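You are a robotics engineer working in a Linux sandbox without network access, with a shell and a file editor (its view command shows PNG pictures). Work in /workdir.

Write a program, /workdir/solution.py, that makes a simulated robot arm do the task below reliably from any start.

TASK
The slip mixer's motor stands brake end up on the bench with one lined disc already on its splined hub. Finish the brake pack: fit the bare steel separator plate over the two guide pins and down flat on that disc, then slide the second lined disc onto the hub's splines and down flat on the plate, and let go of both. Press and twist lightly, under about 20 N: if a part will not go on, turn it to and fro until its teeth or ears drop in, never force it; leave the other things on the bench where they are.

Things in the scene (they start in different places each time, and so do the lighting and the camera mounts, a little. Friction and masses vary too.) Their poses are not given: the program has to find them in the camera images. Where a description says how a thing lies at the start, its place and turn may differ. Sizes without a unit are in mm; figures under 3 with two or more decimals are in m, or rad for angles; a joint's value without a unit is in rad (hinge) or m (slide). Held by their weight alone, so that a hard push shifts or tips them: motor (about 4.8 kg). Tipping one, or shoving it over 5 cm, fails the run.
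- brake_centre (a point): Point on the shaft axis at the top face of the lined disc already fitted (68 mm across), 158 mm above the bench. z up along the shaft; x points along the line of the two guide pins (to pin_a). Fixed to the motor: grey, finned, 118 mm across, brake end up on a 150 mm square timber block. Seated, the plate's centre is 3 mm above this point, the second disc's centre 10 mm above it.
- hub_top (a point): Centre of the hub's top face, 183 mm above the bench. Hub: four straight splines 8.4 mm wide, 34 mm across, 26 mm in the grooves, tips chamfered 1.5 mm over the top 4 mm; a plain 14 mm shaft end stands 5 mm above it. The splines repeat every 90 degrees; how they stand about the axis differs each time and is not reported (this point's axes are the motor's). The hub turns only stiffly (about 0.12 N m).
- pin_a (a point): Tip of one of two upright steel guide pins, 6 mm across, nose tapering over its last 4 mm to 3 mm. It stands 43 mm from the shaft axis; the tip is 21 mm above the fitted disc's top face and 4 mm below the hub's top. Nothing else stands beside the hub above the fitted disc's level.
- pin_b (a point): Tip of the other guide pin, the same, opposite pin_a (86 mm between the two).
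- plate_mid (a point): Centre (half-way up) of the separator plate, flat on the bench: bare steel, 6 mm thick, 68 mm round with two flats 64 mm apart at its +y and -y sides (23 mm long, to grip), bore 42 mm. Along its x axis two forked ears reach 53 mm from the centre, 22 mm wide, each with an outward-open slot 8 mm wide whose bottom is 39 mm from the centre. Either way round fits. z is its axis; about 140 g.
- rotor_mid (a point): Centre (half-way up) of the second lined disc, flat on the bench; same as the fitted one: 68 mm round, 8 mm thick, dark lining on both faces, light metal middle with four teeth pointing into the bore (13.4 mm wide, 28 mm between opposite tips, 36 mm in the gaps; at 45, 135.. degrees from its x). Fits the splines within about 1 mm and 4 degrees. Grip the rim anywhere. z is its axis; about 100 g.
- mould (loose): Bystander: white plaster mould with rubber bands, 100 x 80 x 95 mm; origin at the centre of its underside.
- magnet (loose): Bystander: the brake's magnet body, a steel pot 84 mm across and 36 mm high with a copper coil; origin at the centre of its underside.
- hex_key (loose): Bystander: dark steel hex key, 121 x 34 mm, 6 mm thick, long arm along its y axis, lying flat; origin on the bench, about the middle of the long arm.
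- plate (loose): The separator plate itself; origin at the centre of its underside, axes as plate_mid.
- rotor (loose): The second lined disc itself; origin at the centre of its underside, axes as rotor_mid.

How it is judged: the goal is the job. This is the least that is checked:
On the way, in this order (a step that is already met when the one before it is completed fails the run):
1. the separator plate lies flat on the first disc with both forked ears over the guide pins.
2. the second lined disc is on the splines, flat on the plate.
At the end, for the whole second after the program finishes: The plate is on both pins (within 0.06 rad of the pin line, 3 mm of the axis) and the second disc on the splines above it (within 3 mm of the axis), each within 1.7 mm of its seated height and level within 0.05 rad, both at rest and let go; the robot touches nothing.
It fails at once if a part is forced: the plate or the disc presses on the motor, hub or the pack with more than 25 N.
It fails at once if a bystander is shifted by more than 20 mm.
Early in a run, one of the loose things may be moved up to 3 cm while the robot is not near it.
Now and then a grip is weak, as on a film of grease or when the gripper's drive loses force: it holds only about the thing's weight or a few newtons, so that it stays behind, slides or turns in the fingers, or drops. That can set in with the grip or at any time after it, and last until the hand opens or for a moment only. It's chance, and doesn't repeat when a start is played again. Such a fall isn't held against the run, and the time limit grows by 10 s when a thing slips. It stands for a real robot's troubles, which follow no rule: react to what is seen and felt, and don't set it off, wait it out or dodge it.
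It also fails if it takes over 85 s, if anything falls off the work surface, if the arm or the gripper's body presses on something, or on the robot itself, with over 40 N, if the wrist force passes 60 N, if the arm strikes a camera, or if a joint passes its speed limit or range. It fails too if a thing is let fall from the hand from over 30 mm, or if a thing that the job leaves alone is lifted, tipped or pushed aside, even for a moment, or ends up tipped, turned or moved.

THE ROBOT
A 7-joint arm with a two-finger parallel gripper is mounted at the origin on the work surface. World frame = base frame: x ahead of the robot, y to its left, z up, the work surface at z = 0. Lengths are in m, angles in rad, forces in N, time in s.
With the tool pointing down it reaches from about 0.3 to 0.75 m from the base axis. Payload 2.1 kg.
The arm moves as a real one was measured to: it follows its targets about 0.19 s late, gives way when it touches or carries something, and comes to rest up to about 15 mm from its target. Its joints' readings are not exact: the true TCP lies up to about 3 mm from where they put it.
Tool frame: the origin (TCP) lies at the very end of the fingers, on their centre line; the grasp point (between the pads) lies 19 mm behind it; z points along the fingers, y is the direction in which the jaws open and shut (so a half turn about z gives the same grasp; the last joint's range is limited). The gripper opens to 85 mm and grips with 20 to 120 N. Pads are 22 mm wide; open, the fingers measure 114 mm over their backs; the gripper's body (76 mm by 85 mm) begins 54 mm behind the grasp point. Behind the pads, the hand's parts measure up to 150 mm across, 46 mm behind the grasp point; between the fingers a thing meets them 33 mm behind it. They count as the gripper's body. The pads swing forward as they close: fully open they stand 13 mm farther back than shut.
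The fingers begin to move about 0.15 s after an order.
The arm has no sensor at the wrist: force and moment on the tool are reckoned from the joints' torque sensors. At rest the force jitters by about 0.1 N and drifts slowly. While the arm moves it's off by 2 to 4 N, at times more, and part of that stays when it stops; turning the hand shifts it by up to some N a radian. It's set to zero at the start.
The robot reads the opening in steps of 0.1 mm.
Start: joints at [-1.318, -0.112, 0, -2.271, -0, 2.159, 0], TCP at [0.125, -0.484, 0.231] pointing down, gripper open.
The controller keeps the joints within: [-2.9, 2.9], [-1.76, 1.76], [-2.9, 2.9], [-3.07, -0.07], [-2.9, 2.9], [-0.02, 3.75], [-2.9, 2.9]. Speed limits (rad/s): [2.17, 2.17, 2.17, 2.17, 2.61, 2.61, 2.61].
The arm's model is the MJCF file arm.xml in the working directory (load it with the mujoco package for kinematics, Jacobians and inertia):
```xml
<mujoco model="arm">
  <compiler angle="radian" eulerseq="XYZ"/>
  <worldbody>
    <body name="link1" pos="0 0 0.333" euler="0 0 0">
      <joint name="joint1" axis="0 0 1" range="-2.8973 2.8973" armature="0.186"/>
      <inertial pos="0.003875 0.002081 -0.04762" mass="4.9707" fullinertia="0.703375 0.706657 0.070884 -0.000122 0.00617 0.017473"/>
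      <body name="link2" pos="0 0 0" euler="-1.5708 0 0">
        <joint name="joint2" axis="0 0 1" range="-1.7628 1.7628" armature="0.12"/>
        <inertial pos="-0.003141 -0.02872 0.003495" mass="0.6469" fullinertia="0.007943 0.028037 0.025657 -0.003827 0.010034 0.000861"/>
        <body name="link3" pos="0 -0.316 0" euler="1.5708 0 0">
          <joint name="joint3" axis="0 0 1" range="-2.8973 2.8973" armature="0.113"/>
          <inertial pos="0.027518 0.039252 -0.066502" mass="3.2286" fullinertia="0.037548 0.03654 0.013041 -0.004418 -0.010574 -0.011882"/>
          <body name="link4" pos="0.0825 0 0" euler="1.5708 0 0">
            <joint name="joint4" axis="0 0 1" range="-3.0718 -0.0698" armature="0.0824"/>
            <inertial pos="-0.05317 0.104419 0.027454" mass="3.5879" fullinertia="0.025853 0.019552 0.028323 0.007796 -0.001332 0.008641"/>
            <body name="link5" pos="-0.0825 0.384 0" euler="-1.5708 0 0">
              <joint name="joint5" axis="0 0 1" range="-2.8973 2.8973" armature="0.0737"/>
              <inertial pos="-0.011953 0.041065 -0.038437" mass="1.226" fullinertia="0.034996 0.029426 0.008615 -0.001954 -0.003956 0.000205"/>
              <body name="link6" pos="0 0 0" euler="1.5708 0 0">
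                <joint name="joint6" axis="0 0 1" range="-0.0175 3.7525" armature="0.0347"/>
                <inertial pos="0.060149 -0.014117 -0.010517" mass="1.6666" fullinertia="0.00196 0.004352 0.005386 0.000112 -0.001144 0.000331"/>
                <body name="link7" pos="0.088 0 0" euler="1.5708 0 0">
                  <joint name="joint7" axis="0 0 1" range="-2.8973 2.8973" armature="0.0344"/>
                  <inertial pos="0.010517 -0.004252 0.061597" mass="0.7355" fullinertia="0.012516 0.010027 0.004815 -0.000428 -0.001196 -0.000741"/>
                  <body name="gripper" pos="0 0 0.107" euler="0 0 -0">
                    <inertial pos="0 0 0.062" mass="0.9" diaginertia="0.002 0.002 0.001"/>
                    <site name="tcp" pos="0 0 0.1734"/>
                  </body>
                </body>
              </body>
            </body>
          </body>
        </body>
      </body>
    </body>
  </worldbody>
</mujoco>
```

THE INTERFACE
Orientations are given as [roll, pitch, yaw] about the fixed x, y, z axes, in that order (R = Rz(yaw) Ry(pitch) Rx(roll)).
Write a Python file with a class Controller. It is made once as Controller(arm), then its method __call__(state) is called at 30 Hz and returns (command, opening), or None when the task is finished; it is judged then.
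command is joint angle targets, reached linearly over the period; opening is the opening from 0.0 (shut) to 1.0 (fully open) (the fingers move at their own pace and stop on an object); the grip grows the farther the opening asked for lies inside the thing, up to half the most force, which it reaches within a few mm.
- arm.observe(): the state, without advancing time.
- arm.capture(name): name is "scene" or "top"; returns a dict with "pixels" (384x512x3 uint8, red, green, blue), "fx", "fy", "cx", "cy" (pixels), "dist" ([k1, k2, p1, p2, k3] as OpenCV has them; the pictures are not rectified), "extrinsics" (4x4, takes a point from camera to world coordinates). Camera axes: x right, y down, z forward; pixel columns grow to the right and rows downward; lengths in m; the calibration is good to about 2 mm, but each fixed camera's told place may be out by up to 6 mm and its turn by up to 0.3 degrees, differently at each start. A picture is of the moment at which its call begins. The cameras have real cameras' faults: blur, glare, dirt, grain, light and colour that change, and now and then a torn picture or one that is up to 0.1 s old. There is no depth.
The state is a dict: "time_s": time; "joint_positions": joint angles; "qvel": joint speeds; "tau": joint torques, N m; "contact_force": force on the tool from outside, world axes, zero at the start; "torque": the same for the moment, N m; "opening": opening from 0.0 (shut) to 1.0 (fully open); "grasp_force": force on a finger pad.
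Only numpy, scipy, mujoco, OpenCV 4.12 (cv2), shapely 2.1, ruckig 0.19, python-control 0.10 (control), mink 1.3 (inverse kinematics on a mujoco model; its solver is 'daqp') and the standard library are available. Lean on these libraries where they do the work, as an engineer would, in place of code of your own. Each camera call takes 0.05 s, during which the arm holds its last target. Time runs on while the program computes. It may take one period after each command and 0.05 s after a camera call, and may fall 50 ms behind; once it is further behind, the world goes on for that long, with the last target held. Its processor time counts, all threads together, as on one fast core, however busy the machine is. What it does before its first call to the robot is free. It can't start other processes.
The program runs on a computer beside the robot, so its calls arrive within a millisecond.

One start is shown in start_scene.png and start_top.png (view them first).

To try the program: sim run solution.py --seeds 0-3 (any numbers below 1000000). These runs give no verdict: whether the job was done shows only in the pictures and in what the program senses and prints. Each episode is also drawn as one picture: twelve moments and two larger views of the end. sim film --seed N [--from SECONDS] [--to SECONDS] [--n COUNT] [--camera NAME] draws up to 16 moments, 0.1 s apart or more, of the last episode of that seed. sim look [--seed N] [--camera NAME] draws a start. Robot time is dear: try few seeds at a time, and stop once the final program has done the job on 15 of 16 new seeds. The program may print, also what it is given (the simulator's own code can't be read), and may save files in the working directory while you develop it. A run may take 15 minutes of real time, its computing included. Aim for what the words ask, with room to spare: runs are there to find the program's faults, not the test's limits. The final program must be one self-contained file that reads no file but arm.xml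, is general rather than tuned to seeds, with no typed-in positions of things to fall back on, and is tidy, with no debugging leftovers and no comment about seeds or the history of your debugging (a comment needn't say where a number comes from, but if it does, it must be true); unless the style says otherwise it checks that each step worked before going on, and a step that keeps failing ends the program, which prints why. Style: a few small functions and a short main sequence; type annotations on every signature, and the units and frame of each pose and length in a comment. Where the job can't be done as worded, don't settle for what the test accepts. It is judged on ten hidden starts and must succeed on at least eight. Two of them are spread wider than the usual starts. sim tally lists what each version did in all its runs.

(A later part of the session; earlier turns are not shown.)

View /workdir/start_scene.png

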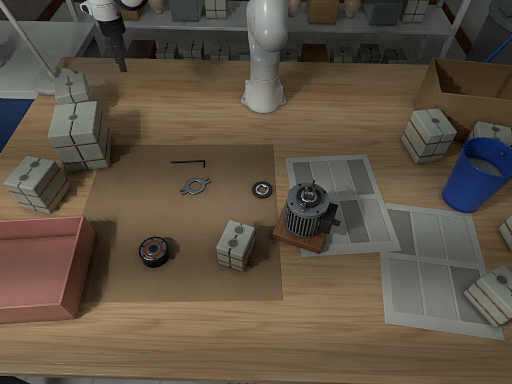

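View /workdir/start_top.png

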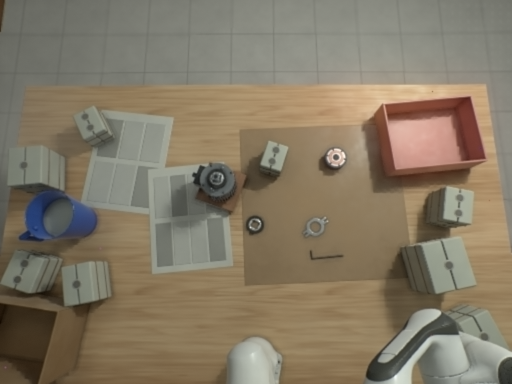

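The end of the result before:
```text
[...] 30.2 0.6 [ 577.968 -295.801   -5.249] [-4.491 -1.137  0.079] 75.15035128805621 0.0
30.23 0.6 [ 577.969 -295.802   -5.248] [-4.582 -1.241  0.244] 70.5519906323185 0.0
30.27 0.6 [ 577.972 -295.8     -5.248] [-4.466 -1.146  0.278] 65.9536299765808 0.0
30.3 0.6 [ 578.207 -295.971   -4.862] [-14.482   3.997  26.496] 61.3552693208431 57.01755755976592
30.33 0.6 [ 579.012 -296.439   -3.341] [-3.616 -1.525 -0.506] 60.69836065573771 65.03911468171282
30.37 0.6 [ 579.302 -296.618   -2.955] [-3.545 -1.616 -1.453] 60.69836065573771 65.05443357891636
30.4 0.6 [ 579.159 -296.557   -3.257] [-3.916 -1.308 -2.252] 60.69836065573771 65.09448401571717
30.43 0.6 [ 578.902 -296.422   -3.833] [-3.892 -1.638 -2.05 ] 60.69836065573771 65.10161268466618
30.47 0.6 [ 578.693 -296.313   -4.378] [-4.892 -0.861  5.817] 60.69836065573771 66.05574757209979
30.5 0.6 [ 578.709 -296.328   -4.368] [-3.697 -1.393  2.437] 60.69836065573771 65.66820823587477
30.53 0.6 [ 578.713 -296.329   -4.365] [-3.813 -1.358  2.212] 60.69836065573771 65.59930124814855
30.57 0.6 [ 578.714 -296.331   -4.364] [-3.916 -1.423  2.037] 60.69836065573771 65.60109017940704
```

```bash
cd /workdir; which gcc cc g++; python -c "import numba"; cat > dev/id2.py <<'E'
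import pickle,numpy as np,mujoco,sys
from scipy.optimize import least_squares
from multiprocessing import Pool
np.set_printoptions(precision=3,suppress=True,linewidth=170)
L,_=pickle.load(open('data/exp1.pkl','rb'))
g=lambda k:np.array([l[k] for l in L]); t=g('time_s'); q=g('joint_positions'); c=g('cmd')
N=int(22.8*30); dt=1/300
def sim(x):
    m=mujoco.MjModel.from_xml_path('arm.xml'); m.opt.gravity[:]=0; m.opt.timestep=dt; m.opt.integrator=3; d=mujoco.MjData(m)
    m.dof_frictionloss[:]=x[:7]; m.dof_damping[:]=x[7:14]; m.dof_solimp[:,:2]=.9999; m.dof_solref[:,0]=2*dt
    Kq=np.array([40,30,50,25,35,25,10.])*x[27]; Kx=np.repeat([x[21]*400,x[22]*15],3); Dx=np.repeat([x[23]*37,x[24]*2],3)
    d.qpos[:]=q[0]; J=np.zeros((6,7)); out=[]; ts=np.arange(N*10)*dt
    cd=np.stack([np.interp(ts-x[25]*.1-1/30,t,c[:,j]) for j in range(7)],1); f=cd[0].copy(); a=1-np.exp(-dt/(abs(x[26])*.1+1e-4))
    for i in range(N*10):
        if i%10==0: out.append(d.qpos.copy())
        mujoco.mj_step1(m,d); mujoco.mj_jacSite(m,d,J[:3],J[3:],0); f+=a*(cd[i]-f); e=f-d.qpos
        d.qfrc_applied[:]=Kq*e+J.T@(Kx*(J@e)-Dx*(J@d.qvel))+x[14:21]*min(1,ts[i]); mujoco.mj_step2(m,d)
    return np.array(out)
x0=np.r_[.7,.95,.5,.8,.6,.6,.43, 5.6,7.4,6,5.8,3,2.7,1.3, -.1,1,.1,-.7,0,-.1,.02, 1,1,1,1,.5,.15,1]
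def res(x): return np.r_[((sim(x)-q[:N])*1e3).ravel(),(x-x0)*3]
if __name__=='__main__':
  with Pool(4) as P:
    def jac(x):
        r=P.map(res,[x]+[x+.01*e for e in np.eye(len(x))]); return (np.array(r[1:])-r[0]).T/.01
    r=least_squares(res,x0,jac,max_nfev=14,loss='soft_l1')
  x=r.x; print(x[:7],x[7:14],x[14:21],x[21:],sep='\n'); print(((sim(x)-q[:N])*1e3).std(0)); np.save('data/armfit.npy',x)
E
time python dev/id2.py
```

```text
[0.732 0.875 0.624 0.617 0.839 0.843 0.423]
[5.782 7.299 5.992 5.775 3.001 2.76  1.301]
[-0.134  1.047  0.064 -0.776 -0.207 -0.13   0.02 ]
[0.946 1.099 0.839 1.056 0.523 0.197 1.043]
[0.65  1.429 0.468 1.992 0.111 1.561 0.338]
which: no gcc in (/usr/local/sbin:/usr/local/bin:/usr/sbin:/usr/bin:/sbin:/bin)
which: no cc in (/usr/local/sbin:/usr/local/bin:/usr/sbin:/usr/bin:/sbin:/bin)
which: no g++ in (/usr/local/sbin:/usr/local/bin:/usr/sbin:/usr/bin:/sbin:/bin)
Traceback (most recent call last):
  File "<string>", line 1, in <module>
    import numba
ModuleNotFoundError: No module named 'numba'

real	0m44.651s
user	2m26.523s
sys	0m0.457s
```

```bash
cd /workdir; cat > dev/mock.py <<'E'
"""My own stand-in for the robot: fitted arm model + parts as the task describes them."""
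import numpy as np, mujoco
FIT=np.load('/workdir/data/armfit.npy')
def prism(name,pts,z0,z1,extra=()):
    v=[(x,y,z) for x,y in pts for z in (z0,z1)]+list(extra)
    return f'<mesh name="{name}" vertex="{" ".join(str(c) for p in v for c in p)}"/>'
def ring(name,r0,r1,h,n=16,flat=None):
    a=g=''
    for k in range(n):
        t=np.linspace(k-.5,k+.5,4)*2*np.pi/n
        P=[(r0*np.cos(u),r0*np.sin(u)) for u in t[[0,-1]]]+[(r1*np.cos(u),np.clip(r1*np.sin(u),-(flat or 1),flat or 1)) for u in t]
        a+=prism(f'{name}{k}',P,0,h); g+=f'<geom class="p" type="mesh" mesh="{name}{k}"/>'
    return a,g
class Sim:
    def __init__(s,seed,weak=None):
        r=s.r=np.random.default_rng(seed); U=r.uniform
        s.motor=np.array([U(.4,.66),U(.13,.34),U(-.7,.7)]); s.hub=U(0,np.pi/2)
        s.plate=np.array([U(.4,.6),U(-.4,-.27),U(-1.5,1.5)]); s.disc=np.array([U(.4,.6),U(-.15,-.05),U(0,1.57)])
        mu=U(.25,.6)
        a1,g1=ring('pl',.0212,.034,.006,flat=.032); a2,g2=ring('di',.0183,.034,.008)
        for sx in (1,-1):
            g1+=f'<geom class="p" type="box" size=".004 .011 .003" pos="{sx*.035} 0 .003"/>'
            for sy in (1,-1): g1+=f'<geom class="p" type="box" size=".007 .0035 .003" pos="{sx*.046} {sy*.0075} .003"/>'
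        sp=''
        for k in range(4):
            t=k*np.pi/2
            g2+=f'<geom class="p" type="box" size=".003 .0067 .004" pos="{.017*np.cos(t)} {.017*np.sin(t)} .004" euler="0 0 {t}"/>'
            sp+=f'<geom class="m" type="mesh" mesh="sp" euler="0 0 {t}"/>'
        A=a1+a2+prism('sp',[(x,y) for x in (.008,.0165) for y in (-.0042,.0042)],.158,.179,[(x,y,.183) for x in (.008,.015) for y in (-.0042,.0042)])
        c=[(np.cos(t),np.sin(t)) for t in np.arange(16)*np.pi/8]
        A+=prism('pin',[(.003*x,.003*y) for x,y in c],.148,.175,[(.0015*x,.0015*y,.179) for x,y in c])
        x=open('/workdir/arm.xml').read()
        fing=''.join(f'<body pos="0 0 .1734"><joint name="f{i}" type="slide" axis="0 {sg} 0" armature=".5" damping="100"/><joint name="z{i}" type="slide" axis="0 0 1" armature=".5" damping="200"/><geom name="pad{i}" type="box" size=".011 .004 .019" pos="0 {sg*.004} -.019" mass=".01" friction=".9" contype="4" conaffinity="3" solref=".005 1" condim="4"/></body>' for i,sg in ((0,1),(1,-1)))
        x=x.replace('<site name="tcp" pos="0 0 0.1734"/>','<site name="tcp" pos="0 0 0.1734"/>'+fing).replace('<body name="link','<body gravcomp="1" name="link').replace('<body name="gripper"','<body gravcomp="1" name="gripper"')
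        x=x.replace('<worldbody>',f'<option timestep="{1/600}" integrator="implicitfast" cone="elliptic" impratio="10" noslip_iterations="2"/><default><geom solref=".005 1" solimp=".95 .99 .0005" friction="{mu}"/><default class="p"><geom contype="2" conaffinity="3"/></default><default class="m"><geom contype="1" conaffinity="0"/></default></default><asset>{A}</asset><worldbody>')
        x=x.replace('</worldbody>',f'''<geom class="m" type="plane" size="2 2 1"/>
        <body name="motor" pos="{s.motor[0]} {s.motor[1]} 0" euler="0 0 {s.motor[2]}"><geom class="m" type="cylinder" size=".059 .074" pos="0 0 .074"/><geom class="m" type="cylinder" size=".034 .004" pos="0 0 .154"/>
        <geom class="m" type="mesh" mesh="pin" pos=".043 0 0"/><geom class="m" type="mesh" mesh="pin" pos="-.043 0 0"/>
        <body name="hub" euler="0 0 {s.hub}"><joint name="hub" axis="0 0 1" frictionloss=".12" armature=".002" damping=".01"/>{sp}<geom class="m" type="cylinder" size=".013 .0125" pos="0 0 .1705"/><geom class="m" type="cylinder" size=".007 .005" pos="0 0 .183"/></body></body>
        <body name="plate" pos="{s.plate[0]} {s.plate[1]} 0" euler="0 0 {s.plate[2]}"><freejoint/><inertial pos="0 0 .003" mass=".14" diaginertia="6e-5 9e-5 1.5e-4"/>{g1}</body>
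        <body name="disc" pos="{s.disc[0]} {s.disc[1]} 0" euler="0 0 {s.disc[2]}"><freejoint/><inertial pos="0 0 .004" mass=".1" diaginertia="4e-5 4e-5 8e-5"/>{g2}</body></worldbody>
        <equality><joint joint1="f0" joint2="f1" solref=".004 1" solimp=".99 .999 .001"/>{''.join(f'<joint joint1="z{i}" joint2="f{i}" polycoef="0 .1 -9.6 0 0" solref=".004 1" solimp=".99 .999 .001"/>' for i in (0,1))}</equality>''')
        m=s.m=mujoco.MjModel.from_xml_string(x); d=s.d=mujoco.MjData(m)
        m.dof_frictionloss[:7]=FIT[:7]*U(.75,1.3,7); m.dof_damping[:7]=FIT[7:14]*U(.9,1.1); m.dof_solimp[:7,:2]=.9999; m.dof_solref[:7,0]=.004
        s.bias=FIT[14:21]*U(.3,1.5,7)+r.normal(0,.1,7)*[1,1,1,1,.5,.5,.2]; s.off=U(-1,1,7)*.002
        s.q0=np.array([-1.318,-.112,0,-2.271,0,2.159,0]); d.qpos[:7]=s.q0-s.off; d.qpos[[7,9]]=.0425; d.qpos[[8,10]]=-.0131
        s.ts=[-1.,0.]; s.cs=[s.q0,s.q0]; s.ops=[1.,1.]; s.f=s.q0.copy(); s.w=.0425; s.ferr=np.zeros(3); s.fdir=np.zeros(7)
        s.J=np.zeros((6,7+4+1+12)); mujoco.mj_forward(m,d); s.peak=0; s.peak_side=0; s.weak=weak; s.grip=0.; s.F=np.zeros(3); s.fs=np.zeros(3); s.delay=FIT[25]*.1*U(.9,1.3); s.k=U(.9,1.1)
        s.pads=[m.geom('pad0').id,m.geom('pad1').id]; s.weak_on=False; s.cam=r.normal(0,.003,2)
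    def advance(s,T,cmd=None,op=None):
        m,d=s.m,s.d; s.ts.append(d.time+T); s.cs.append(s.cs[-1] if cmd is None else np.array(cmd)); s.ops.append(s.ops[-1] if op is None else op)
        ts=np.array(s.ts[-12:]); cs=np.array(s.cs[-12:]); dt=m.opt.timestep; n=int(round(T/dt)); tt=d.time+np.arange(n)*dt
        cd=np.stack([np.interp(tt-s.delay,ts,cs[:,j]) for j in range(7)],1); ops=np.interp(tt-.12,ts,s.ops[-12:])
        Kq=np.array([40,30,50,25,35,25,10.])*s.k; Kx=np.repeat([400,15.],3)*s.k; Dx=np.repeat([33,2.],3); a=1-np.exp(-dt/.02); f6=np.zeros(6)
        lim=60.
        if s.weak: lim=s.weak(s) or 60.
        mb=[m.body('motor').id,m.body('hub').id]
        for i in range(n):
            mujoco.mj_step1(m,d); mujoco.mj_jacSite(m,d,s.J[:3],s.J[3:],0); J=s.J[:,:7]; s.f+=a*(cd[i]-s.f); e=s.f-s.off-d.qpos[:7]
            d.qfrc_applied[:7]=Kq*e+J.T@(Kx*(J@e)-Dx*(J@d.qvel[:7]))+s.bias*min(1,d.time)
            s.w+=np.clip(np.interp(ops[i],[0,.5,.714,.765,1],[0,.0225,.032,.034,.0425])-s.w,-.065*dt,.065*dt)
            u=np.clip(2e4*(s.w-d.qpos[7]),-lim,60); d.qfrc_applied[[7,9]]=u; s.grip=max(0,-u) if abs(d.qvel[7])<.005 else 0
            mujoco.mj_step2(m,d)
            if i%4==3:
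                mujoco.mj_rnePostConstraint(m,d); s.fs+=.17*(d.cfrc_ext[mb,3:].sum(0)-s.fs); s.peak=max(s.peak,np.linalg.norm(s.fs)); s.peak_side=max(s.peak_side,np.linalg.norm(s.fs[:2]))
                s.F=d.cfrc_ext[9:11,3:].sum(0)
    def observe(s):
        d=s.d; r=s.r; v=d.qvel[:7]; mv=min(1,abs(v).max()/.02)
        s.ferr+=mv*(-.06*s.ferr+r.normal(0,.3,3)); s.fdir+=np.clip(abs(v)*8,0,1)*(np.sign(v)-s.fdir)
        F=s.F+s.ferr+np.array([-4,-1,0])*min(1,d.time)+r.normal(0,.1,3)+np.linalg.pinv(s.J[:,:7].T)[:3]@(-.25*s.fdir*[1,1,1,1,.3,.3,.1])
        return dict(time_s=d.time,joint_positions=d.qpos[:7]+s.off+r.normal(0,2e-6,7),qvel=v+r.normal(0,.001,7),contact_force=F,torque=np.zeros(3),
                    opening=float(np.interp(d.qpos[7],[0,.0225,.032,.034,.0425],[0,.5,.714,.765,1])),grasp_force=s.grip)
    def pose(s,name):
        b=s.d.body(name); R=b.xmat.reshape(3,3); return np.r_[b.xpos,np.arctan2(R[1,0],R[0,0]),np.arccos(min(1,R[2,2]))]
    def verdict(s):
        p,q=s.pose('plate'),s.pose('disc')
        return bool(abs(p[2]-.158)<.0012 and abs(q[2]-.164)<.0012 and np.hypot(*(p[:2]-s.motor[:2]))<.003 and np.hypot(*(q[:2]-s.motor[:2]))<.003)
E
cat > dev/servo.py <<'E'
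import numpy as np, mujoco, mink
from scipy.spatial.transform import Rotation
DT=1/30
KQ=np.diag([40,30,50,25,35,25,10.]); KX=np.diag([400,400,400,15,15,15.]); FR=np.array([.73,.88,.62,.62,.7,.75,.42]); DQ=np.diag([5.8,7.3,6,5.8,3,2.8,1.3]); DX=np.diag([33,33,33,2,2,2.])
class Servo:
    def __init__(s,st,**P):
        s.P=dict(al=.8,e0=.002,ki=3.,kp=1.,dith=0,per=4,pred=.0); s.P.update(P)
        s.m=mujoco.MjModel.from_xml_path('/workdir/arm.xml'); s.d=mujoco.MjData(s.m); s.read(st); s.ref=s.pose.copy(); s.I=np.zeros(7); s.n=0; s.qr=s.q.copy(); s.hist=[s.qr.copy()]*5
    def fk(s,q):
        s.d.qpos[:]=q; mujoco.mj_kinematics(s.m,s.d); mujoco.mj_comPos(s.m,s.d); J=np.zeros((6,7)); mujoco.mj_jacSite(s.m,s.d,J[:3],J[3:],0)
        return s.d.site_xpos[0].copy(),s.d.site_xmat[0].reshape(3,3).copy(),J
    def read(s,st):
        s.q=st['joint_positions']; s.v=st['qvel']; p,s.R,s.J=s.fk(s.q); s.pose=np.r_[p,np.arctan2(s.R[1,0],s.R[0,0])]
    def cmd(s):
        P=s.P; Rd=Rotation.from_euler('xyz',[np.pi,0,s.ref[3]]).as_matrix(); k=[0,1,3,4,5,6]
        for i in range(2):
            p,R,J=s.fk(s.qr); s.qr[k]+=np.linalg.solve(J[:,k],np.r_[s.ref[:3]-p,Rotation.from_matrix(Rd@R.T).as_rotvec()])
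        s.hist=s.hist[1:]+[s.qr.copy()]; v=(s.hist[-1]-s.hist[-2])/DT
        J=s.J; K=KQ+J.T@KX@J; D=DQ+J.T@DX@J
        e=s.hist[-4]-s.q; ev=(s.hist[-3]-s.hist[-4])/DT-s.v
        ep=e+P['pred']*ev
        s.I+=P['ki']*DT*K@np.clip(e,-.01,.01)
        s.n+=1
        tau=D@v+s.I+P['kp']*K@ep+P['al']*FR*np.tanh((v*.2+ep)/P['e0'])+P['dith']*FR*np.sign(np.sin(2*np.pi*(s.n+.5)/P['per']))
        s.want=s.hist[-4]
        return s.qr+np.linalg.solve(K,tau)
E
cat > dev/t1.py <<'E'
from mock import *; from servo import *; import matplotlib.pyplot as plt
from multiprocessing import Pool
def run(a):
    P,seed=a; S=Sim(seed); c=Servo(S.observe(),**P); log=[]
    def go(to,T,lin=False):
        A=c.ref.copy(); n=int(T*30)
        for i in range(1,n+1):
            u=i/n; u=u if lin else u**3*(10-15*u+6*u*u); c.ref=A+(np.array(to)-A)*u; c.read(S.observe()); q=c.cmd(); p=c.fk(c.want)[0]
            log.append(np.r_[(c.pose[:3]-p)*1e3,np.degrees(c.R[:2,2])]); S.advance(DT,q,1)
    B=np.array([.5,.1,.25,0]); go(B,2); go(B,1.5)
    for d in ([.01,0,0,0],[-.01,0,0,0],[0,.01,0,0],[0,-.01,0,0],[0,0,0,0],[0,0,-.01,0]): go(B+d,.6,True); go(B+d,.7)
    go(c.ref+[.002,.002,0,1.57],3,True)
    return np.array(log)
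import sys
Ps=eval(sys.argv[1])
with Pool(4) as p: R=p.map(run,[(P,s) for P in Ps for s in (0,1,2)])
f,a=plt.subplots(len(Ps),3,figsize=(20,2.3*len(Ps)))
for i,l in enumerate(R):
    x=a.flat[i]; x.plot(np.arange(len(l))/30,l); x.set_ylim(-2.5,2.5); x.grid(); x.set_title(str(Ps[i//3])+str(l[100:].std(0).round(2)))
plt.tight_layout(); plt.savefig('/workdir/data/a.png',dpi=95)
E
cd dev; time python t1.py "[dict(al=0,kp=0),dict(al=.7,kp=0,ki=2),dict(al=.7,kp=.5,ki=3,pred=.08),dict(al=.7,kp=1,ki=5,pred=.08,e0=.001),dict(al=0,kp=1,ki=4,pred=.08,dith=1.5),dict(al=0,kp=1,ki=4,pred=.08,dith=3,per=2),dict(al=.4,kp=1,ki=4,pred=.08,dith=1.,per=4)]"
```

View /workdir/data/a.png

```text

real	0m43.205s
user	2m16.772s
sys	0m0.523s
```

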